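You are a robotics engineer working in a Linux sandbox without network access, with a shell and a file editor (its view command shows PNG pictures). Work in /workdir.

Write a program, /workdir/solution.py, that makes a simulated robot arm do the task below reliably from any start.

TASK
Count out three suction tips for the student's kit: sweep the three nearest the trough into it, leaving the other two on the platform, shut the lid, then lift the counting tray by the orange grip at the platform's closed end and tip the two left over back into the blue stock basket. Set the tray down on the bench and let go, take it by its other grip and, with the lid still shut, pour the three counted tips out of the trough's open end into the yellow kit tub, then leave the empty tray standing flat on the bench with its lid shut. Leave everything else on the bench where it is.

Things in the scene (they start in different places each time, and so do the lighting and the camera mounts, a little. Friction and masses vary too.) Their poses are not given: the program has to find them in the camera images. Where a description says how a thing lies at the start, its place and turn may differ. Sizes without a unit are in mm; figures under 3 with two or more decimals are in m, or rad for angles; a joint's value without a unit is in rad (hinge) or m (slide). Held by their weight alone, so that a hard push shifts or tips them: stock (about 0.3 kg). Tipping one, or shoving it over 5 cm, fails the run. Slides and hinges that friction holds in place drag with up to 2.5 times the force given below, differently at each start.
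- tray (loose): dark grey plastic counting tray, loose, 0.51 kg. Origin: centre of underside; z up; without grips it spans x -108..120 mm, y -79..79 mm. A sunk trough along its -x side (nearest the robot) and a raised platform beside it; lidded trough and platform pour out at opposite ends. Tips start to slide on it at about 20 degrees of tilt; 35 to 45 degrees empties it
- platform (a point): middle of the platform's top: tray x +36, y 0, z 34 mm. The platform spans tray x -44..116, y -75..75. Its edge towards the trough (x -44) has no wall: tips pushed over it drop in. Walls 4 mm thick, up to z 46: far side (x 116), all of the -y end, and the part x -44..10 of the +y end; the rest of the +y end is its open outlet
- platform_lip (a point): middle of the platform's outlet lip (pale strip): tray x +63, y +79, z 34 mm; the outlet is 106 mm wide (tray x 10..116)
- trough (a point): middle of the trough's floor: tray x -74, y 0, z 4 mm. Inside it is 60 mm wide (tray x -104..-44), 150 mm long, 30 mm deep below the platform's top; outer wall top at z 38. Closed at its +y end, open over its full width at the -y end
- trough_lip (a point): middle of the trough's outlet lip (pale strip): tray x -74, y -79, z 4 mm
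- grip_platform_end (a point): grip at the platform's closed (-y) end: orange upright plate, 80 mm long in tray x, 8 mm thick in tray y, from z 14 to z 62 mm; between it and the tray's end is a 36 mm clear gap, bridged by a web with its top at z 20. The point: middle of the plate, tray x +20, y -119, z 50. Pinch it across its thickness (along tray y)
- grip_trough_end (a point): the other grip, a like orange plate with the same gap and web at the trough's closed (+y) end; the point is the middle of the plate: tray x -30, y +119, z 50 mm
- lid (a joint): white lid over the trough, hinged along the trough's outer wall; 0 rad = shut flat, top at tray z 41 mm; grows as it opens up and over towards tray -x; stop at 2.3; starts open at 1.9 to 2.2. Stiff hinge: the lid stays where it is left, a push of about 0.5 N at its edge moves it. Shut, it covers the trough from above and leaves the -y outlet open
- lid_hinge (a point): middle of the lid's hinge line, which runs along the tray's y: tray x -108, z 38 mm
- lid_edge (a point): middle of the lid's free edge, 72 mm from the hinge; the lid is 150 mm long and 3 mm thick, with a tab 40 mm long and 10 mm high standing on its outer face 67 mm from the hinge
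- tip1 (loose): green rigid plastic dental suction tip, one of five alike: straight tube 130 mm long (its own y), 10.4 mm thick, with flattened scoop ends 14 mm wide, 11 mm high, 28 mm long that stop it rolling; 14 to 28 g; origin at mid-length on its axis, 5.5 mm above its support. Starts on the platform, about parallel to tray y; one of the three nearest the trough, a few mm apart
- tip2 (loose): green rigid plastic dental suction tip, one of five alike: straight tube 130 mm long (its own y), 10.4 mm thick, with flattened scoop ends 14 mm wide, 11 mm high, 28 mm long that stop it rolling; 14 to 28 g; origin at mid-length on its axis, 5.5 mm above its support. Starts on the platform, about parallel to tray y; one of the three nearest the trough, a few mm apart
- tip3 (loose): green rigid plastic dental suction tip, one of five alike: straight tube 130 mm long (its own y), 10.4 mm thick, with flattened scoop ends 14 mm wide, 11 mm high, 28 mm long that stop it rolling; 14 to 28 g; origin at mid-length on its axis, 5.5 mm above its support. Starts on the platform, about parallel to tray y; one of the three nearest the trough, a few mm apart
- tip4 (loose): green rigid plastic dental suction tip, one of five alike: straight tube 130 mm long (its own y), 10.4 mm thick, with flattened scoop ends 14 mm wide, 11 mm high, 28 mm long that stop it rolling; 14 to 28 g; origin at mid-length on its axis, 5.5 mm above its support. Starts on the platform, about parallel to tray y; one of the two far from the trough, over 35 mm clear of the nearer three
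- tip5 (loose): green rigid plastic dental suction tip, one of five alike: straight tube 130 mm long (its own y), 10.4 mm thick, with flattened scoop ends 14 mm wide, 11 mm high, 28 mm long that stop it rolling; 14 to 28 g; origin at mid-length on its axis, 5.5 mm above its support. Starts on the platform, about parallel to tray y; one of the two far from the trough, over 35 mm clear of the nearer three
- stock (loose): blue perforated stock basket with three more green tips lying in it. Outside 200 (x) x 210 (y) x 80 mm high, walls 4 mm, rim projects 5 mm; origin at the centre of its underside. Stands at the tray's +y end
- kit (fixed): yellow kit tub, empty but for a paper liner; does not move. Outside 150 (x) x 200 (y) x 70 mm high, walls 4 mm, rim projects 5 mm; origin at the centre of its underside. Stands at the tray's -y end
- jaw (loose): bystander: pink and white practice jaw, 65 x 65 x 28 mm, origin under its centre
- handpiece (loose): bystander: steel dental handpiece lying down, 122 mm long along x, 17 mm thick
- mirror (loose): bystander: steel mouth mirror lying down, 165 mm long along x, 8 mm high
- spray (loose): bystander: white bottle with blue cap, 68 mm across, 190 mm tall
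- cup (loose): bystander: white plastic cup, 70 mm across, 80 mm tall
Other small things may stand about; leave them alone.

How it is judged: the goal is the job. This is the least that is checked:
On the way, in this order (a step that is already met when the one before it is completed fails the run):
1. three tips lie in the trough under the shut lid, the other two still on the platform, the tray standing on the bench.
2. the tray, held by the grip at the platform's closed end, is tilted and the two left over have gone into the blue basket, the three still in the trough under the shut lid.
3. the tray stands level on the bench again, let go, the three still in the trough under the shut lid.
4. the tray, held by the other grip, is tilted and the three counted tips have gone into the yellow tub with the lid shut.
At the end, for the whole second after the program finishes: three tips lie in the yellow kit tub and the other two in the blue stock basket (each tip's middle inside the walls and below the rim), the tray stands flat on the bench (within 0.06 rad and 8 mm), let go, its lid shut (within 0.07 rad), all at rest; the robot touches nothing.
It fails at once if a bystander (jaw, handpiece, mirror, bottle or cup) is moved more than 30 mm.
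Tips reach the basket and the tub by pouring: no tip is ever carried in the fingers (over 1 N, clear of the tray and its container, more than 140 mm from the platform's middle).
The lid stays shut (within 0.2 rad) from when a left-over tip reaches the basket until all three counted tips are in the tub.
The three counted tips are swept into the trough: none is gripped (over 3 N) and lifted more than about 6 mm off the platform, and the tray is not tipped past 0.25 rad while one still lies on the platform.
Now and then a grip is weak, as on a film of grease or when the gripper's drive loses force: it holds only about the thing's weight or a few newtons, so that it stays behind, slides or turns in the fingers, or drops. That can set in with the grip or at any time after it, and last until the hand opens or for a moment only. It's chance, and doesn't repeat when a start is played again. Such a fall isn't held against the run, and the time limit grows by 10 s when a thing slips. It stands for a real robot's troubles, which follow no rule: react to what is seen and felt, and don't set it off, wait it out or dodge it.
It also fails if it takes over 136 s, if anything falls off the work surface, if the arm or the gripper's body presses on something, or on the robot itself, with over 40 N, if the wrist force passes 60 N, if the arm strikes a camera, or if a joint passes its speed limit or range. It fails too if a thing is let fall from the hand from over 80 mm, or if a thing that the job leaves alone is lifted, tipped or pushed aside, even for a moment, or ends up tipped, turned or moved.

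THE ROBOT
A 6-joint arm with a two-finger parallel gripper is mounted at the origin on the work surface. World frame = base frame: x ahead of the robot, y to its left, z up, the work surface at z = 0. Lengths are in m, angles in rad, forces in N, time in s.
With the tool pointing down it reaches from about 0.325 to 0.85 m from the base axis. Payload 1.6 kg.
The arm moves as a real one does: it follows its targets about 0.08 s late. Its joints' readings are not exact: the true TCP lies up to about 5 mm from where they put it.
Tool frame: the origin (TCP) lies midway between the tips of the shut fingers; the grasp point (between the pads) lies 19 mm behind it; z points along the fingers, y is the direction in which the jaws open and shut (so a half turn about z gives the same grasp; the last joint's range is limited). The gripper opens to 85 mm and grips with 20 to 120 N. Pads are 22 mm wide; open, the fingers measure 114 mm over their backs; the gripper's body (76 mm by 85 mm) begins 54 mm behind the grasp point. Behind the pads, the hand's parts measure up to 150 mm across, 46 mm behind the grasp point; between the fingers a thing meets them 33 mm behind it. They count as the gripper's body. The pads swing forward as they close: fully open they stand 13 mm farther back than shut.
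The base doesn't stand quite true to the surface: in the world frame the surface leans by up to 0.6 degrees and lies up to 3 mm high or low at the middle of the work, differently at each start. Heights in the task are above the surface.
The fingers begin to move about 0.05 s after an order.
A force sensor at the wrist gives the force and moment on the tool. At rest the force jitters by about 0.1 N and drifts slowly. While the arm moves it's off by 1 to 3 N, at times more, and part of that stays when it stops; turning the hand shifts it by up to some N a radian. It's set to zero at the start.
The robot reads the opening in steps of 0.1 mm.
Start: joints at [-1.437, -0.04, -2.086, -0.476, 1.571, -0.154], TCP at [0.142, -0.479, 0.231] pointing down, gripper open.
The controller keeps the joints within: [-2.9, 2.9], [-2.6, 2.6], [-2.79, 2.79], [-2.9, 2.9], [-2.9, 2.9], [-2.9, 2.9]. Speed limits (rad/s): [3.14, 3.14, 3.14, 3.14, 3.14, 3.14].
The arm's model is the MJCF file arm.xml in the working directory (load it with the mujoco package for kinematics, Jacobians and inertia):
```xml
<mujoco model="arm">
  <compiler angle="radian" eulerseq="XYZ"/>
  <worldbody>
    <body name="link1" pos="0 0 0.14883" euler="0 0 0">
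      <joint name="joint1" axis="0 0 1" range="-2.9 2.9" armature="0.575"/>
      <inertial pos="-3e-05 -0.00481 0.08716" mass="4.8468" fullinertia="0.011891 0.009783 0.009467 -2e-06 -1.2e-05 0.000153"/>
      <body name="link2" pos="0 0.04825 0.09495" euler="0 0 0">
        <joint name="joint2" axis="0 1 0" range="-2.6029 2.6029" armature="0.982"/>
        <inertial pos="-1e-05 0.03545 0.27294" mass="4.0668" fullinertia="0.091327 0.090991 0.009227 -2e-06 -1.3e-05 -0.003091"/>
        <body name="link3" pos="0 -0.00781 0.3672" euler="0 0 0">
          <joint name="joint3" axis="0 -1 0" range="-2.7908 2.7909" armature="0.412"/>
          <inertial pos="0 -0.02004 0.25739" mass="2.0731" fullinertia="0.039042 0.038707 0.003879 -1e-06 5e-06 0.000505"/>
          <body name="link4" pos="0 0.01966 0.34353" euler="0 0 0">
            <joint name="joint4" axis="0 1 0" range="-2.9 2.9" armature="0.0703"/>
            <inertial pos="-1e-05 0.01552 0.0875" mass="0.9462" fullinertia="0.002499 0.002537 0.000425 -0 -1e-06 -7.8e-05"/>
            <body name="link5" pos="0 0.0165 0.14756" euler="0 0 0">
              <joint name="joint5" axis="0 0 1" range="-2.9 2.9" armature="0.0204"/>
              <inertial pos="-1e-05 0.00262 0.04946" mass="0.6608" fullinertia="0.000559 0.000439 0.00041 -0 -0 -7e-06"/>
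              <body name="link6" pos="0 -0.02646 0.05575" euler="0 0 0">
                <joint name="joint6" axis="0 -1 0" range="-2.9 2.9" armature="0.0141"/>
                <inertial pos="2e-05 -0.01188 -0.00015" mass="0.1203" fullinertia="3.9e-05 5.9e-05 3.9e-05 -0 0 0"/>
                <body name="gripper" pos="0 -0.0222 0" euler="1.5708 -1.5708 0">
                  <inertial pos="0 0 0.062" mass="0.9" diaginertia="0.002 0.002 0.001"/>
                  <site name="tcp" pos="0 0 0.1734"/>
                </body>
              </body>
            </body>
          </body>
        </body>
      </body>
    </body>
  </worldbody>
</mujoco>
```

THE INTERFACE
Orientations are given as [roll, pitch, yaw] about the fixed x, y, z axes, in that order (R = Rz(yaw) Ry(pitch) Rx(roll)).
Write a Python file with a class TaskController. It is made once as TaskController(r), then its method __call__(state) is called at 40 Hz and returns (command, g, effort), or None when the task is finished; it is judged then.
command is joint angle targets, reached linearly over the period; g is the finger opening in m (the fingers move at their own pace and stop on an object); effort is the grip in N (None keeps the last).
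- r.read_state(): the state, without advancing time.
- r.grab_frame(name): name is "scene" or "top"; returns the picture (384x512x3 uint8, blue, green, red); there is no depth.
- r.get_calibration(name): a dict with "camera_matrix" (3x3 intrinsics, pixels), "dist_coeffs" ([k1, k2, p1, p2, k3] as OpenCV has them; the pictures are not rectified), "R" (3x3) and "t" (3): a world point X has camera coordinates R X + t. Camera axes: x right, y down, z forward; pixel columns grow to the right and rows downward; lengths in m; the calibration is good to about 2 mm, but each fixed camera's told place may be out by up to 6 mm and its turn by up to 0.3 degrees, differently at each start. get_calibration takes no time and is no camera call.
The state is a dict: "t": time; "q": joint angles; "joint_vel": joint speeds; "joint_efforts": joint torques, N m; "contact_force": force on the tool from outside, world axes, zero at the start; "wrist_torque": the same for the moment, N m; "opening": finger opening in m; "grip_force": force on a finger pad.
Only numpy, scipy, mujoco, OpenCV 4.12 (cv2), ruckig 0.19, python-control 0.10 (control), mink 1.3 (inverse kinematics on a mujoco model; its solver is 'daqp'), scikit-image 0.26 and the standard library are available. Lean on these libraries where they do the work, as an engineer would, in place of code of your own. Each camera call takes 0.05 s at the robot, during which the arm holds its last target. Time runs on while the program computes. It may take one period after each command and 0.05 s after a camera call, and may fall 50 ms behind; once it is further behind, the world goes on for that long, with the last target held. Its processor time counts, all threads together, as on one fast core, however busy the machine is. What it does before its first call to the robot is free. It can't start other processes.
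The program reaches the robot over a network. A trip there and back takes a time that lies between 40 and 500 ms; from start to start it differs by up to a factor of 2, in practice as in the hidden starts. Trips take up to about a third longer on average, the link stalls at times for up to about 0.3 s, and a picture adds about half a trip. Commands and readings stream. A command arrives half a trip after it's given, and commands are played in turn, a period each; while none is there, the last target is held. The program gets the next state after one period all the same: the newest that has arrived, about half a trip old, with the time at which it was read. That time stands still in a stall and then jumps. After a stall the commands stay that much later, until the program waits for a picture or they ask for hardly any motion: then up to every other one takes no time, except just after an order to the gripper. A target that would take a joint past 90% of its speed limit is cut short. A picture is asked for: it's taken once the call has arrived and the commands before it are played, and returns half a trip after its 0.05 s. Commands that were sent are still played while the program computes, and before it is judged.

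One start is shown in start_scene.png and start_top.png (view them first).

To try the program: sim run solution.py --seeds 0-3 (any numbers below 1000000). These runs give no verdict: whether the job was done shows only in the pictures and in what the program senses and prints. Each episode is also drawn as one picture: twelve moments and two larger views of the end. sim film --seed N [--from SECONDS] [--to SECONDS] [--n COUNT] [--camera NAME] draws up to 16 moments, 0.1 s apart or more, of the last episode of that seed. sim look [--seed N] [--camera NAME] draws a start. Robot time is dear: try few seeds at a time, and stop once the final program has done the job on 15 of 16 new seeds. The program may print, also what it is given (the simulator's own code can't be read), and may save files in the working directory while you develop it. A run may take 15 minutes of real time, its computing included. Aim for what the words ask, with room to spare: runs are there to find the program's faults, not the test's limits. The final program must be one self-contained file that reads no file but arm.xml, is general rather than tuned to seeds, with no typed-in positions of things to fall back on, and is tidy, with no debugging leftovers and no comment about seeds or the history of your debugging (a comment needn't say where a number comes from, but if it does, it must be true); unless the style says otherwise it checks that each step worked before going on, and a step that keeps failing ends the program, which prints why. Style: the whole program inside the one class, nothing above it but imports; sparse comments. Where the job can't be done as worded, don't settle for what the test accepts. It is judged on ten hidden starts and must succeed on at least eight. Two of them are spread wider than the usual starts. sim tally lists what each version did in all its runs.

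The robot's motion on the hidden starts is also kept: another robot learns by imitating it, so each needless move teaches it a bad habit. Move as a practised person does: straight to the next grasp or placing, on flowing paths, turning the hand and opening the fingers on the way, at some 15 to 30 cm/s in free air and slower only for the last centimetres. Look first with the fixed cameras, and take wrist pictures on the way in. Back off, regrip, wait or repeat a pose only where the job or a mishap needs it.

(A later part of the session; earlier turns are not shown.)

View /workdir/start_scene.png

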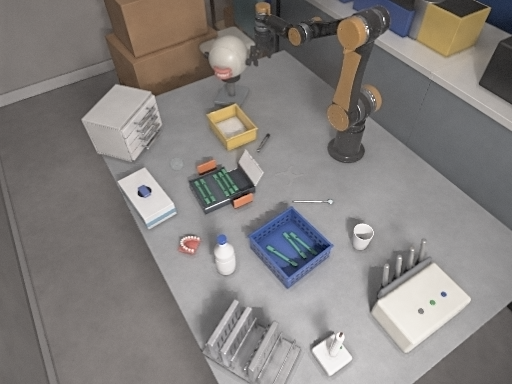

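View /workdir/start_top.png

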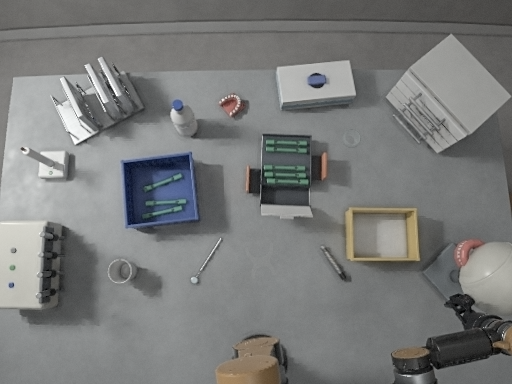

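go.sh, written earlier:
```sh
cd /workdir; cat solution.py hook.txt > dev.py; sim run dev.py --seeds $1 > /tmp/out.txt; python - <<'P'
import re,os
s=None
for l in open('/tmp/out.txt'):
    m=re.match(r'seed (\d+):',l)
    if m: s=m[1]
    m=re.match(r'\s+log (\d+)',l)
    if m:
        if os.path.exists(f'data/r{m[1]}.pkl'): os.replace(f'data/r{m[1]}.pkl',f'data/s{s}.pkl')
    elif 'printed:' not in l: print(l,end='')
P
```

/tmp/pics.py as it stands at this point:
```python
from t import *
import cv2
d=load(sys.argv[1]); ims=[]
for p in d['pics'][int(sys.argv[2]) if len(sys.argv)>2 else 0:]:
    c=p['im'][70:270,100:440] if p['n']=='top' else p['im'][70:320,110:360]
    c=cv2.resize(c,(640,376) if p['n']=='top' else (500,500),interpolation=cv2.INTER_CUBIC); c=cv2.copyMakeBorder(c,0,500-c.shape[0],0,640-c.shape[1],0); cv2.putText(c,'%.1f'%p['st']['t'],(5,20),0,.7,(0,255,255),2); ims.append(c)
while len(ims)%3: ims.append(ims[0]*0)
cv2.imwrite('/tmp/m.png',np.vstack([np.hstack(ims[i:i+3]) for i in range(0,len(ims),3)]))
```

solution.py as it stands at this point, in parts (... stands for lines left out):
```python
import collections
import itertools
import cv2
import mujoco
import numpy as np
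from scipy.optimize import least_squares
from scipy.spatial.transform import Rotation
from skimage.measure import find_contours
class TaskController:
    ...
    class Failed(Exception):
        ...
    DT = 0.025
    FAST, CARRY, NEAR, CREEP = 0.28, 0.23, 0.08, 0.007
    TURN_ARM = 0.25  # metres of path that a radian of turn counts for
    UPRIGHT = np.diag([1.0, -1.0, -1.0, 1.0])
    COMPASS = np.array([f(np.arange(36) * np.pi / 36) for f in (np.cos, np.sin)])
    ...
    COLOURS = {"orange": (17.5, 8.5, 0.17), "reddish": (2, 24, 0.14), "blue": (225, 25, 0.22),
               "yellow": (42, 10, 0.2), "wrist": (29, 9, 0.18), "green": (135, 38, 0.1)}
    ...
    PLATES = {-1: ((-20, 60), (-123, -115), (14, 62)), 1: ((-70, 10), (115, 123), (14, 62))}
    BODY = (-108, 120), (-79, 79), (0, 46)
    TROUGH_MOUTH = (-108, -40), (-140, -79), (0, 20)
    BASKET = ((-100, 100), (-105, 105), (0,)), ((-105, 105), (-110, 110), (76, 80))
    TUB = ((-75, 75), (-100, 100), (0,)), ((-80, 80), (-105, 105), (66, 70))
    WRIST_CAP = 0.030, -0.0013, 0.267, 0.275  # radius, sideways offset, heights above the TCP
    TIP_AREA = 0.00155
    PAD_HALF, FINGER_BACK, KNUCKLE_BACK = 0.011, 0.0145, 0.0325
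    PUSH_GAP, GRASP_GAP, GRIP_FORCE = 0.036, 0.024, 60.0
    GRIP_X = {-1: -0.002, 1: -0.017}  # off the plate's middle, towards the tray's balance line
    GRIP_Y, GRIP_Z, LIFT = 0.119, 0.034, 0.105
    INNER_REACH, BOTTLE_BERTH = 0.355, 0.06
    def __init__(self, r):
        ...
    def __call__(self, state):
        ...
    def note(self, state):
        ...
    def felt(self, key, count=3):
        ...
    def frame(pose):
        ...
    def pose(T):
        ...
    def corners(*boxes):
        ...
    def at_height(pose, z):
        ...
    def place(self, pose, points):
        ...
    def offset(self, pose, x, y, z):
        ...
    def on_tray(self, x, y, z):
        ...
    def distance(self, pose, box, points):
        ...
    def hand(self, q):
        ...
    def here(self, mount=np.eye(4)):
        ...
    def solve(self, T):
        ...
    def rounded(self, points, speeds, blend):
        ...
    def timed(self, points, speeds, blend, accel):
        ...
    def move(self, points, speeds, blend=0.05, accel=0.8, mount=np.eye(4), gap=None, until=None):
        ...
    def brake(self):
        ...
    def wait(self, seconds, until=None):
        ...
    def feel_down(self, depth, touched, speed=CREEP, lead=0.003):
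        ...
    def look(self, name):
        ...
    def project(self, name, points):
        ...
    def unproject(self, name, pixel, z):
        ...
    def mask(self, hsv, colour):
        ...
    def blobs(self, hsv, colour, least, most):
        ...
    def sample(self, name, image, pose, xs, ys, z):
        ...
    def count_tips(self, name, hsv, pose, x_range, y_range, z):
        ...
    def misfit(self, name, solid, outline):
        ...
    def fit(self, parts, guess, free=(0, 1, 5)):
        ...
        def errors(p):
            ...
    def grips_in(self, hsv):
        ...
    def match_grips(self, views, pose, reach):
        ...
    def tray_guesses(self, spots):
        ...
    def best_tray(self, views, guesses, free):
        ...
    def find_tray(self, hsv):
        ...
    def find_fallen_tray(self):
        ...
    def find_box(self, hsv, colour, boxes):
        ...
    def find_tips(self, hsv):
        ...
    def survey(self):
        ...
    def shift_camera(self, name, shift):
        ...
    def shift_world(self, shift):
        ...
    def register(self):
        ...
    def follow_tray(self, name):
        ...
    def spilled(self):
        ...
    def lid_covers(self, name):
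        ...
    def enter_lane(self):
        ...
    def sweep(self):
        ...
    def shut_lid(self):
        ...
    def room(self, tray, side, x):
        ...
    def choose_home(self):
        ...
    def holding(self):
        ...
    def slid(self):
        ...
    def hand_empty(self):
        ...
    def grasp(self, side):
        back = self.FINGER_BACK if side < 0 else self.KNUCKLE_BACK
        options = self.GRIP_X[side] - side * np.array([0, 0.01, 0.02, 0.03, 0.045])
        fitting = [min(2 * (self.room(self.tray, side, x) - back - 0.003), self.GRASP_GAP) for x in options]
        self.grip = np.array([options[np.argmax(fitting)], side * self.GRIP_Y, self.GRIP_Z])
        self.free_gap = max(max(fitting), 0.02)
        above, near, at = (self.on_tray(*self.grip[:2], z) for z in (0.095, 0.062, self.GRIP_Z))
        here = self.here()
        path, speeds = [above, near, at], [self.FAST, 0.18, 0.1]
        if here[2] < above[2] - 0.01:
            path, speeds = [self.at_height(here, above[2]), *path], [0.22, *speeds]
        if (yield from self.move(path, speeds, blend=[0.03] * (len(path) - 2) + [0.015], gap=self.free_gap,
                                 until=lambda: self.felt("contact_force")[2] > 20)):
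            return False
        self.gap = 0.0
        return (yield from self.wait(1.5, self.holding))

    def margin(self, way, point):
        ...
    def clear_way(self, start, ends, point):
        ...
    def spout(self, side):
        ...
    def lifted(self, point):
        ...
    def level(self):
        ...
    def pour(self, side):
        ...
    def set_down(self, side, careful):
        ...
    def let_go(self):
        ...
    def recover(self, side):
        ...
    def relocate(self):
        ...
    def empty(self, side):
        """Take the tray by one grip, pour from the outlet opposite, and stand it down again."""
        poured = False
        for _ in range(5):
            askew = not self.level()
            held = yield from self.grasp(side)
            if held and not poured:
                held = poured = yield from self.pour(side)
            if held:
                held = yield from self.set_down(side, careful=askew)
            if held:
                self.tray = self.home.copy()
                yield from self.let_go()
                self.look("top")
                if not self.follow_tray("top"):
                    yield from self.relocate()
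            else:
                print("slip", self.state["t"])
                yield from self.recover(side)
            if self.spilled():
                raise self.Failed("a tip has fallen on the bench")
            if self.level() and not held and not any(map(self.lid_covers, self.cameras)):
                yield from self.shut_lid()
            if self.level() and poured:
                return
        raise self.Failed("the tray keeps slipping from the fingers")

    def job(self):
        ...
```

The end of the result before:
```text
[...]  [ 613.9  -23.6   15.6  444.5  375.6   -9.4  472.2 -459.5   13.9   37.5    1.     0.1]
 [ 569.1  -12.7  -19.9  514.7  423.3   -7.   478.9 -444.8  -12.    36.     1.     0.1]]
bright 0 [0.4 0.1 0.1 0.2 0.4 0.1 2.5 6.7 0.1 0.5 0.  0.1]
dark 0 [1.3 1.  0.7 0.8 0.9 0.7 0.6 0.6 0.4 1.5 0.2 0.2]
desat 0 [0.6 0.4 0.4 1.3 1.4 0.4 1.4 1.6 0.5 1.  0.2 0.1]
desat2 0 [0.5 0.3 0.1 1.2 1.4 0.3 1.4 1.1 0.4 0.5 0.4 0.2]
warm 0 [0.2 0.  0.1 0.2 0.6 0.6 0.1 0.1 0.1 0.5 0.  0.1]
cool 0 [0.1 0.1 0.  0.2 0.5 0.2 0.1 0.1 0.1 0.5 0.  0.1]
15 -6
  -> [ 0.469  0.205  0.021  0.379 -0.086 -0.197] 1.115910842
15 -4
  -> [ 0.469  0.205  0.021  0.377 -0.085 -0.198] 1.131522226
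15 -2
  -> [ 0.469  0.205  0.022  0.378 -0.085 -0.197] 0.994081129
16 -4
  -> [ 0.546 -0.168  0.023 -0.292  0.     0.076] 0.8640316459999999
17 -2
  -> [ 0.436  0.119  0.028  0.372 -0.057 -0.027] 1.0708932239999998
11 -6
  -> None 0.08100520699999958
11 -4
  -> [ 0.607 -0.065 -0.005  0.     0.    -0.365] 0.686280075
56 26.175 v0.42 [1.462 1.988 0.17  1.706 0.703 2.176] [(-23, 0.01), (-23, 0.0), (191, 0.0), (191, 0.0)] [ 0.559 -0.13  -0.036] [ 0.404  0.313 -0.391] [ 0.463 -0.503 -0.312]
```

```bash
cd /workdir; python - <<'E'
import re
s=open('solution.py').read()
s=s.replace('print("slip", self.state["t"])','print("The grip was not sound: finding the tray and taking it again")')
s=re.sub(r'\n +print\("(sweep|lidF|lid|moved|spill|pour|tub|relocate)",.*','',s)
s=s.replace("0.03, 0.045])","0.03, 0.04])")
open('solution.py','w').write(s)
E
awk 'length>120{print FILENAME": "FNR}' solution.py; sed -n '345,700p' solution.py
```

```text
solution.py: 457
            parts = self.match_grips(views, guess, 10)
            key = round(guess[3] / 0.5), *(id(outline) for _, _, outline in parts)
            if len(parts) > len(views) and key not in fits:
                fits[key] = *self.fit(parts, guess, free), parts
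        good = [f for f in fits.values() if f[1] > 0.7]
        pose, _, parts = max(good, key=lambda f: (f[1] - 0.5) * len(f[2]), default=(None, 0, []))
        return pose, parts

    def find_tray(self, hsv):
        views = {"top": self.grips_in(hsv)}
        spots = [self.unproject("top", centre, 0.038) for centre, _ in views["top"]]
        return self.best_tray(views, self.tray_guesses(spots), (0, 1, 5))[0]

    def find_fallen_tray(self):
        """The tray's full pose from both cameras, or None."""
        views = {name: self.grips_in(self.look(name)) for name in self.cameras}
        heights = self.home[2] + np.array([0.038, 0.08, 0.12])
        spots = np.array([spot for name, patches in views.items() for centre, _ in patches
                          for spot in self.unproject(name, centre, heights)]).reshape(-1, 3)
        spots = spots[(spots[:, 0] > 0.2) & (np.hypot(*spots.T[:2]) < 0.85)]
        spots = spots[np.unique((spots / 0.015).round(), axis=0, return_index=True)[1]]
        guesses = (guess + [0, 0, 0, 0, pitch, 0] for guess in self.tray_guesses(spots) for pitch in (0, -0.4, 0.4))
        pose, parts = self.best_tray(views, guesses, range(6))
        if pose is not None:
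            rise = max(self.place(pose, plate)[:, 2].mean() for plate in self.plates.values()) - heights[0]
            if rise < 0.006:
                pose, _ = self.fit(parts, [*pose[:2], self.home[2], 0, 0, pose[5]])
        return pose

    def find_box(self, hsv, colour, boxes):
        for _, outline in self.blobs(hsv, colour, 700, 9000):
            centre, _, angle = cv2.minAreaRect(outline.astype(np.float32))
            x, y, _ = self.unproject("top", centre, 0.06)
            if 0.25 < np.hypot(x, y) < 0.95:
                yaw = (np.pi / 4 - np.radians(angle)) % (np.pi / 2) - np.pi / 4
                pose, share = self.fit([("top", self.corners(*boxes), outline[::3])], [x, y, 0, 0, 0, yaw])
                if share > 0.5:
                    return pose
        return None

    def find_tips(self, hsv):
        """Tray x of the lane between the two groups and of the far group; tray y of the near one."""
        xs, ys = np.arange(-0.044, 0.116, 0.001), np.arange(-0.075, 0.0751, 0.003)
        green = self.sample("top", self.mask(hsv, "green") * hsv[..., 1] * hsv[..., 2], self.tray, xs, ys, 0.041)
        taken = xs[green.mean(1) > 0.5 * green.mean(1).max()]
        if len(taken) < 40 or np.diff(taken).max() < 0.025:
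            return None
        i = np.diff(taken).argmax()
        lane = taken[i:i + 2].mean()
        return lane, taken[i + 1:].mean(), np.average(ys, weights=green[xs < lane].sum(0))

    def survey(self):
        for self.vividness in (1.0, 0.8, 0.6):
            hsv = self.look("top")
            self.tray = self.find_tray(hsv)
            self.basket = self.find_box(hsv, "blue", self.BASKET)
            self.tub = self.find_box(hsv, "yellow", self.TUB)
            tips = None if self.tray is None else self.find_tips(hsv)
            if all(thing is not None for thing in (tips, self.basket, self.tub)):
                break
        else:
            raise self.Failed("the tray, its tips, the basket or the tub could not be found")
        self.lane, self.spare_x, self.tips_y = tips
        self.green_at_start = cv2.dilate(self.mask(hsv, "green").astype(np.uint8), np.ones((7, 7))) > 0
        caps = [centre for centre, _ in self.blobs(hsv, "blue", 40, 250)]
        self.bottles = [self.unproject("top", centre, 0.185) for centre in caps
                        if self.distance(self.basket, self.BASKET[1], self.unproject("top", centre, 0.08)) > 0.01]
        parts = self.match_grips({"scene": self.grips_in(self.look("scene"))}, self.tray, 10)
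        if parts:
            seen, _ = self.fit(parts, self.tray, (0, 1))
            self.shift_camera("scene", (self.tray - seen)[:3])

    def shift_camera(self, name, shift):
        self.cameras[name]["t"] -= self.cameras[name]["R"] @ shift

    def shift_world(self, shift):
        """Move the cameras, and all they have seen, relative to the arm."""
        for name in self.cameras:
            self.shift_camera(name, shift)
        for thing in (self.tray, self.basket, self.tub, *self.bottles):
            thing[:3] += shift

    def register(self):
        """Make the top camera put the wrist's orange cap where the joints do."""
        radius, aside, *heights = self.WRIST_CAP
        cap = np.array([[radius * np.cos(a), aside + radius * np.sin(a), z]
                        for a in np.linspace(0, 2 * np.pi, 24, endpoint=False) for z in heights])
        for _ in range(3):
            patches = self.blobs(self.look("top"), "wrist", 200, 1200)
            hand = self.pose(self.hand(self.state["q"]))
            expected = self.project("top", self.place(hand, cap)).mean(0)
            for centre, outline in patches:
                if np.linalg.norm(centre - expected) < 15:
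                    seen, share = self.fit([("top", cap, outline)], hand, (0, 1))
                    if share > 0.4:
                        return self.shift_world((hand - seen)[:3])
        raise self.Failed("the wrist could not be seen from above")

    def follow_tray(self, name):
        """Take up a small shift of the standing tray from the last picture; False if it is not there."""
        parts = self.match_grips({name: self.grips_in(self.pictures[name])}, self.tray, 8)
        fits = [self.fit([part], self.tray, (0, 1)) for part in parts]
        shifts = [pose - self.tray for pose, share in fits if share > max(f[1] for f in fits) - 0.05]
        if not shifts or np.abs(shifts).max() > 0.01:
            return False
        self.tray += np.mean(shifts, axis=0)
        return True

    def spilled(self):
        """Whether the last top picture shows a tip outside the tray, the basket and the tub."""
        hsv = self.pictures["top"]
        green = (self.mask(hsv, "green") & (hsv[..., 1] > 0.18) & ~self.green_at_start).astype(np.uint8)
        for pose, boxes in (self.tray, [self.BODY, self.TROUGH_MOUTH]), (self.basket, self.BASKET), (self.tub, self.TUB):
            hull = cv2.convexHull(self.project("top", self.place(pose, self.corners(*boxes))).astype(np.int32))
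            cv2.fillConvexPoly(green, hull, 0)
        return cv2.connectedComponentsWithStats(green)[2][1:, cv2.CC_STAT_AREA].max(initial=0) > 80

    def lid_covers(self, name):
        hsv = self.pictures[name]
        ys = np.arange(-0.065, 0.066, 0.005)
        white = hsv[..., 2] * (1 - hsv[..., 1])
        lid = self.sample(name, white, self.tray, np.arange(-0.07, -0.043, 0.003), ys, 0.041)
        platform = self.sample(name, white, self.tray, np.arange(-0.01, 0.05, 0.005), ys, 0.034)
        return np.percentile(lid, 75) > 1.3 * np.median(platform)

    # The job

    def enter_lane(self):
        above = self.on_tray(self.lane, self.tips_y, 0.062)
        back = (self.here() - above)[:2]
        over_lid = above + np.r_[0.05 * back / np.linalg.norm(back), 0.11, 0, 0, 0]
        yield from self.move([over_lid, above], self.FAST, blend=0.06, gap=self.PUSH_GAP)
        yield from self.wait(0.1)
        self.register()
        rest = self.felt("contact_force")[2]
        yield from self.move([self.on_tray(self.lane, self.tips_y, 0.0355)], self.NEAR)
        if not (yield from self.feel_down(0.016, lambda: self.felt("contact_force")[2] > rest + 3.5)):
            raise self.Failed("the fingers did not find the platform")
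        self.shift_world(np.array([0, 0, self.hand(self.felt("q"))[2, 3] - 0.0335]))

    def sweep(self):
        start, end = (self.on_tray(x, self.tips_y, 0.0363) for x in (self.lane, -0.05 + self.PAD_HALF))
        path, speeds = [start, end], [0.05, 0.1]
        for _ in range(3):
            yield from self.move(path, speeds, blend=0.003)
            hsv = self.look("scene")
            left, spare = (self.count_tips("scene", hsv, self.tray, xs, (-0.075, 0.075), 0.036)
                           for xs in ((-0.036, self.lane), (self.lane, 0.116)))
            if spare < 0.5:
                raise self.Failed("the two spare tips are no longer on the platform")
            if left < 0.2:
                return
            path = [self.at_height(p, p[2] + 0.02) for p in (end, start)] + [start, end]
            speeds = [0.1, 0.2, self.NEAR, 0.1]
        raise self.Failed("a counted tip stays on the platform")

    def shut_lid(self):
        """Hook the fingers behind the lid and follow it round its hinge onto the stop."""
        radius, thickness = 0.053, 0.003
        arc = [(-0.108 + radius * np.cos(a) - thickness * np.sin(a) - self.PAD_HALF,
                0.038 + radius * np.sin(a) + thickness * np.cos(a)) for a in np.radians([65, 40, 15])]
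        way = [(-0.05, 0.128), (-0.192, 0.128), (-0.192, 0.066), (-0.17, 0.062), (-0.148, 0.088), (-0.124, 0.098),
               *arc, (-0.066, 0.045), (-0.066, 0.0398)]
        speeds = [0.22, 0.22, 0.2, 0.12, 0.11, 0.13, 0.15, 0.15, 0.1, 0.05, 0.02]
        path = [self.on_tray(x, 0, z) for x, z in way]
        for pose in path:  # close to the base, leaning the hand outwards keeps the elbow in range
            pose[4] = np.clip((self.INNER_REACH - np.hypot(*pose[:2])) / 0.25, 0, 0.25)
        for _ in range(3):
            yield from self.move(path, speeds, blend=0.03, gap=self.PUSH_GAP)
            yield from self.wait(0.1)
            self.look("scene")
            if self.lid_covers("scene"):
                stopped = yield from self.feel_down(0.004, lambda: self.felt("contact_force")[2] > 2.5, lead=0.0015)
                if stopped and self.hand(self.state["q"])[2, 3] - self.tray[2] < 0.0435:
                    return
        raise self.Failed("the lid does not shut")

    def room(self, tray, side, x):
        """Free distance from the middle of a grip plate to the rim beside it, over a finger's width."""
        box, rim = (self.tub, self.TUB[1]) if side < 0 else (self.basket, self.BASKET[1])
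        points = np.array([[x + dx, side * self.GRIP_Y, 0] for dx in (-0.015, 0, 0.015)])
        return self.distance(box, rim, self.place(tray, points)).min()

    def choose_home(self):
        """The tray's own spot, eased away from the basket if the hand needs the room."""
        lack = self.GRASP_GAP / 2 + self.KNUCKLE_BACK + 0.008 - self.room(self.tray, 1, self.GRIP_X[1])
        spare = self.room(self.tray, -1, self.GRIP_X[-1]) - self.GRASP_GAP / 2 - self.FINGER_BACK - 0.005
        self.home = self.on_tray(0, -np.clip(min(lack, spare), 0, 0.025), 0)

    def holding(self):
        return 0.004 < self.felt("opening") < 0.0095 and self.felt("grip_force") > 0.5 * self.GRIP_FORCE

    def slid(self):
        """The pads sink in further when the plate has slid towards their tips."""
        return self.felt("opening", 5) < 0.0065

    def hand_empty(self):
        return self.felt("opening") < 0.003

    def grasp(self, side):
        back = self.FINGER_BACK if side < 0 else self.KNUCKLE_BACK
        options = self.GRIP_X[side] - side * np.array([0, 0.01, 0.02, 0.03, 0.04])
        fitting = [min(2 * (self.room(self.tray, side, x) - back - 0.003), self.GRASP_GAP) for x in options]
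        self.grip = np.array([options[np.argmax(fitting)], side * self.GRIP_Y, self.GRIP_Z])
        self.free_gap = max(max(fitting), 0.02)
        above, near, at = (self.on_tray(*self.grip[:2], z) for z in (0.095, 0.062, self.GRIP_Z))
        here = self.here()
        path, speeds = [above, near, at], [self.FAST, 0.18, 0.1]
        if here[2] < above[2] - 0.01:
            path, speeds = [self.at_height(here, above[2]), *path], [0.22, *speeds]
        if (yield from self.move(path, speeds, blend=[0.03] * (len(path) - 2) + [0.015], gap=self.free_gap,
                                 until=lambda: self.felt("contact_force")[2] > 20)):
            return False
        self.gap = 0.0
        return (yield from self.wait(1.5, self.holding))

    def margin(self, way, point):
        """How well a way for the held tray's `point` keeps off the bottle and the robot's base."""
        trays = [self.offset(p, *-point) for a, b in zip(way, way[1:]) for p in np.linspace(a, b, 6)]
        margins = [np.hypot(*self.place(tray, self.grip)[:2]) - self.INNER_REACH for tray in trays]
        margins += [self.distance(tray, box, np.r_[bottle[:2], tray[2]]) - self.BOTTLE_BERTH
                    for tray in trays for bottle in self.bottles if np.linalg.norm((bottle - tray[:3])[:2]) < 0.25
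                    for box in (self.BODY, *self.PLATES.values())]
        return min(margins)

    def clear_way(self, start, ends, point):
        """Middle and end of the most direct way that has its margins, or else of the roomiest."""
        need = min(self.margin([start, start], point), 0.0) - 0.002
        tried = []
        for end, aside in itertools.product(ends, (0.0, -0.03, 0.03, -0.06)):
            way = [(start + end) / 2 + [aside, 0, 0, 0, 0, 0], end]
            margin = self.margin([start, *way], point)
            if margin >= need:
                return way
            tried.append((round(margin, 3), way))
        return max(tried, key=lambda t: t[0])[1]

    def spout(self, side):
        """The point of the outlet where the tips leave, and the hand's mount relative to it."""
        point = np.array([self.spare_x, 0.079, 0.034] if side < 0 else [-0.074, -0.079, 0.004])
        return point, self.frame(np.r_[self.grip - point, 0, 0, 0])

    def lifted(self, point):
        """The held tray's `point`, level and high enough to pass over the rims."""
        pose = self.on_tray(*point)
        lowest = self.place(self.tray, self.corners(self.BODY))[:, 2].min() - self.home[2]
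        rise = 0.0 if self.level() else max(lowest, 0.0) + 0.04
        return np.r_[pose[:2], self.home[2] + point[2] + self.LIFT + min(rise, 0.06), 0, 0, pose[5]]

    def level(self):
        return not self.tray[3:5].any()

    def pour(self, side):
        point, mount = self.spout(side)
        raised = self.lifted(point)
        height = self.LIFT + point[2] + (0.002 if self.level() else 0.015)
        box = self.basket if side < 0 else self.tub
        middle, over = self.clear_way(raised, [self.offset(box + [0, 0, 0, 0, 0, turn], 0, side * 0.045, height)
                                               for turn in (0, -side * 0.2, side * 0.2, -side * 0.4)], point)
        halfway, ready, tipped, steeper = (pose + [0, 0, 0, side * np.radians(tilt), 0, 0]
                                           for pose, tilt in ((middle, 3), (over, 8), (over, 44), (over, 52)))
        path, speeds = [raised, halfway, ready, tipped], [0.18, self.CARRY, self.CARRY, 0.14]
        for _ in range(3):
            if (yield from self.move(path, speeds, accel=0.6, mount=mount, until=lambda: not self.holding())):
                return False
            yield from self.wait(0.15)
            hsv = self.look("scene")
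            if not self.holding():
                return False
            tray = self.offset(self.here(mount), *-point)
            left = self.count_tips("scene", hsv, tray, (-0.03, 0.11), (-0.07, 0.065), 0.036)
            if side > 0 or left < 0.2:
                return True
            path, speeds = [steeper, tipped + [0, 0, 0, -side * 0.1, 0, 0], steeper], 0.2
        yield from self.set_down(side, careful=False)
        raise self.Failed("a spare tip does not leave the platform")

    def set_down(self, side, careful):
        """Bring the tray home and lower it until the bench takes its weight; False if it was lost."""
        point, mount = self.spout(side)
        here, home = self.here(mount), self.offset(self.home, *point)
        path = []
        if np.allclose(here, self.on_tray(*point), atol=0.002):
            here = self.lifted(point)
            path.append(here)
        middle, raised = self.clear_way(np.r_[here[:3], 0, 0, here[5]],
                                        [self.at_height(home, max(here[2], home[2] + 0.045))], point)
        careful = careful or self.slid()
        stop, speed, lead = (0.022, 0.012, 0.005) if careful else (0.002, self.CREEP, 0.003)
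        path += [middle, raised, self.at_height(home, home[2] + stop + 0.01), self.at_height(home, home[2] + stop)]
        lost = self.hand_empty if careful else lambda: self.slid() or not self.holding()
        if (yield from self.move(path, [*[self.CARRY] * (len(path) - 2), 0.16, 0.035], accel=0.6, mount=mount,
                                 until=lost)):
            return False
        return (yield from self.feel_down(stop + 0.015, lambda: self.felt("contact_force", 5)[2] > -1.5,
                                          speed, lead))

    def let_go(self):
        self.gap = self.free_gap
        yield from self.wait(0.2)

    def recover(self, side):
        """After a slip: put down what is still held, open the hand, and find the tray again."""
        yield from self.wait(0.5, self.hand_empty)
        if not self.hand_empty() and self.felt("contact_force", 9)[2] < -2.0:
            yield from self.set_down(side, careful=True)
        yield from self.let_go()
        yield from self.relocate()

    def relocate(self):
        """Lift the hand, and swing it out of the cameras' way if need be, until the tray is seen."""
        here = self.here()
        path = [self.offset(here, 0, 0, 0.04), np.r_[here[:2], max(here[2] + 0.05, 0.18), 0, 0, here[5]]]
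        bearing = np.arctan2(here[1], here[0])
        for turn in (0.7, -0.6, 0.0) if bearing < 0.2 else (-0.7, -1.1, 0.0):
            yield from self.move(path, self.FAST)
            tray = self.find_fallen_tray()
            if tray is not None:
                self.tray = tray
                return
            path = [np.array([0.42 * np.cos(bearing + turn), 0.42 * np.sin(bearing + turn), 0.24, 0, 0, here[5]])]
        raise self.Failed("the tray cannot be found again")

    def empty(self, side):
        """Take the tray by one grip, pour from the outlet opposite, and stand it down again."""
        poured = False
        for _ in range(5):
            askew = not self.level()
            held = yield from self.grasp(side)
            if held and not poured:
                held = poured = yield from self.pour(side)
            if held:
                held = yield from self.set_down(side, careful=askew)
            if held:
                self.tray = self.home.copy()
                yield from self.let_go()
                self.look("top")
                if not self.follow_tray("top"):
                    yield from self.relocate()
            else:
                print("The grip was not sound: finding the tray and taking it again")
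                yield from self.recover(side)
            if self.spilled():
                raise self.Failed("a tip has fallen on the bench")
            if self.level() and not held and not any(map(self.lid_covers, self.cameras)):
                yield from self.shut_lid()
            if self.level() and poured:
                return
        raise self.Failed("the tray keeps slipping from the fingers")

    def job(self):
        self.survey()
        yield from self.enter_lane()
        self.choose_home()
        yield from self.sweep()
        yield from self.shut_lid()
```

```bash
cd /workdir; python - <<'E'
s=open('solution.py').read()
def rep(a,b,n=1):
    global s
    assert s.count(a)==n,(s.count(a),a); s=s.replace(a,b)
rep("if left < 0.2:","if left < 0.4:"); rep("or left < 0.2:","or left < 0.4:")
rep("self.room(self.tray, ","self.room(",3); rep("def room(self, tray, side, x)","def room(self, side, x)"); rep("self.place(tray, points)).min()","self.place(self.tray, points)).min()")
rep('''        for pose, boxes in (self.tray, [self.BODY, self.TROUGH_MOUTH]), (self.basket, self.BASKET), (self.tub, self.TUB):
''','''        holders = (self.tray, (self.BODY, self.TROUGH_MOUTH)), (self.basket, self.BASKET), (self.tub, self.TUB)
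        for pose, boxes in holders:
''')
rep('''        if (yield from self.move(path, speeds, blend=[0.03] * (len(path) - 2) + [0.015], gap=self.free_gap,
                                 until=lambda: self.felt("contact_force")[2] > 20)):
''','''        blend = [0.03] * (len(path) - 2) + [0.015]

        def blocked():
            arrived = np.linalg.norm(self.hand(self.state["q"])[:3, 3] - at[:3]) < 0.05
            return arrived and self.felt("contact_force")[2] > 15

        if (yield from self.move(path, speeds, blend, gap=self.free_gap, until=blocked)):
''')
rep('''        return np.r_[pose[:2], self.home[2] + point[2] + self.LIFT + min(rise, 0.06), 0, 0, pose[5]]''','''        return np.r_[pose[:2], self.home[2] + point[2] + self.LIFT + (0.0 if self.level() else 0.05), 0, 0, pose[5]]''')
rep('''        lowest = self.place(self.tray, self.corners(self.BODY))[:, 2].min() - self.home[2]
        rise = 0.0 if self.level() else max(lowest, 0.0) + 0.04
''','')
rep("    def enter_lane(self):\n",'    def enter_lane(self):\n        """Lower the fingers between the two groups of tips until they meet the platform."""\n')
open('solution.py','w').write(s)
E
time bash go.sh 100-107; cat > /tmp/ends.py <<'E'
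import sys,glob,cv2,numpy as np,re
ims=[]
for sd in sys.argv[1:]:
    f=max(glob.glob(f'/workdir/pics/film_*_{sd}.png'),key=lambda f:int(f.split('_')[-2])); a=cv2.imread(f)
    c=np.hstack([a[760:1000,70:520],a[790:1030,750:1050]]); c=cv2.resize(c,None,fx=1.3,fy=1.3,interpolation=cv2.INTER_CUBIC); cv2.putText(c,sd,(5,22),0,.8,(0,255,255),2); ims.append(c)
cv2.imwrite('/tmp/m.png',np.vstack([np.hstack(ims[i:i+2]) for i in range(0,len(ims),2)]))
E
python /tmp/ends.py $(seq 100 107)
```

View /tmp/m.png

```text
seed 100: ran (38.53 s, 0.44 s of it while the program computed)
  peaks (forces smoothed over 0.04 s; joint_speed as a share of its limit): {'wrist_N': 19.49, 'joint_speed': 0.44}
    The grip was not sound: finding the tray and taking it again
seed 101: ran (38.24 s, 0.11 s of it while the program computed)
  peaks (forces smoothed over 0.04 s; joint_speed as a share of its limit): {'wrist_N': 25.05, 'joint_speed': 0.43}
seed 102: ran (38.83 s, 0.1 s of it while the program computed)
  peaks (forces smoothed over 0.04 s; joint_speed as a share of its limit): {'wrist_N': 22.89, 'joint_speed': 0.5}
seed 103: ran (35.62 s, 0.1 s of it while the program computed)
  peaks (forces smoothed over 0.04 s; joint_speed as a share of its limit): {'wrist_N': 22.01, 'joint_speed': 0.48}
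seed 104: ran (38.9 s, 0.1 s of it while the program computed)
  peaks (forces smoothed over 0.04 s; joint_speed as a share of its limit): {'wrist_N': 21.05, 'joint_speed': 0.45}
seed 105: ran (49.22 s, 1.04 s of it while the program computed)
  peaks (forces smoothed over 0.04 s; joint_speed as a share of its limit): {'wrist_N': 25.88, 'joint_speed': 0.45}
    The grip was not sound: finding the tray and taking it again
    The grip was not sound: finding the tray and taking it again
seed 106: ran (37.27 s, 0.17 s of it while the program computed)
  peaks (forces smoothed over 0.04 s; joint_speed as a share of its limit): {'wrist_N': 28.56, 'joint_speed': 0.42}
seed 107: ran (37.73 s, 0.11 s of it while the program computed)
  peaks (forces smoothed over 0.04 s; joint_speed as a share of its limit): {'wrist_N': 23.96, 'joint_speed': 0.47}
seed 100 drawn, picture: /workdir/pics/film_56_100.png
seed 101 drawn, picture: /workdir/pics/film_56_101.png
seed 102 drawn, picture: /workdir/pics/film_56_102.png
seed 103 drawn, picture: /workdir/pics/film_56_103.png
seed 104 drawn, picture: /workdir/pics/film_56_104.png
seed 105 drawn, picture: /workdir/pics/film_56_105.png
seed 106 drawn, picture: /workdir/pics/film_56_106.png
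seed 107 drawn, picture: /workdir/pics/film_56_107.png
8 run

real	2m28.743s
user	0m0.056s
sys	0m0.020s
```

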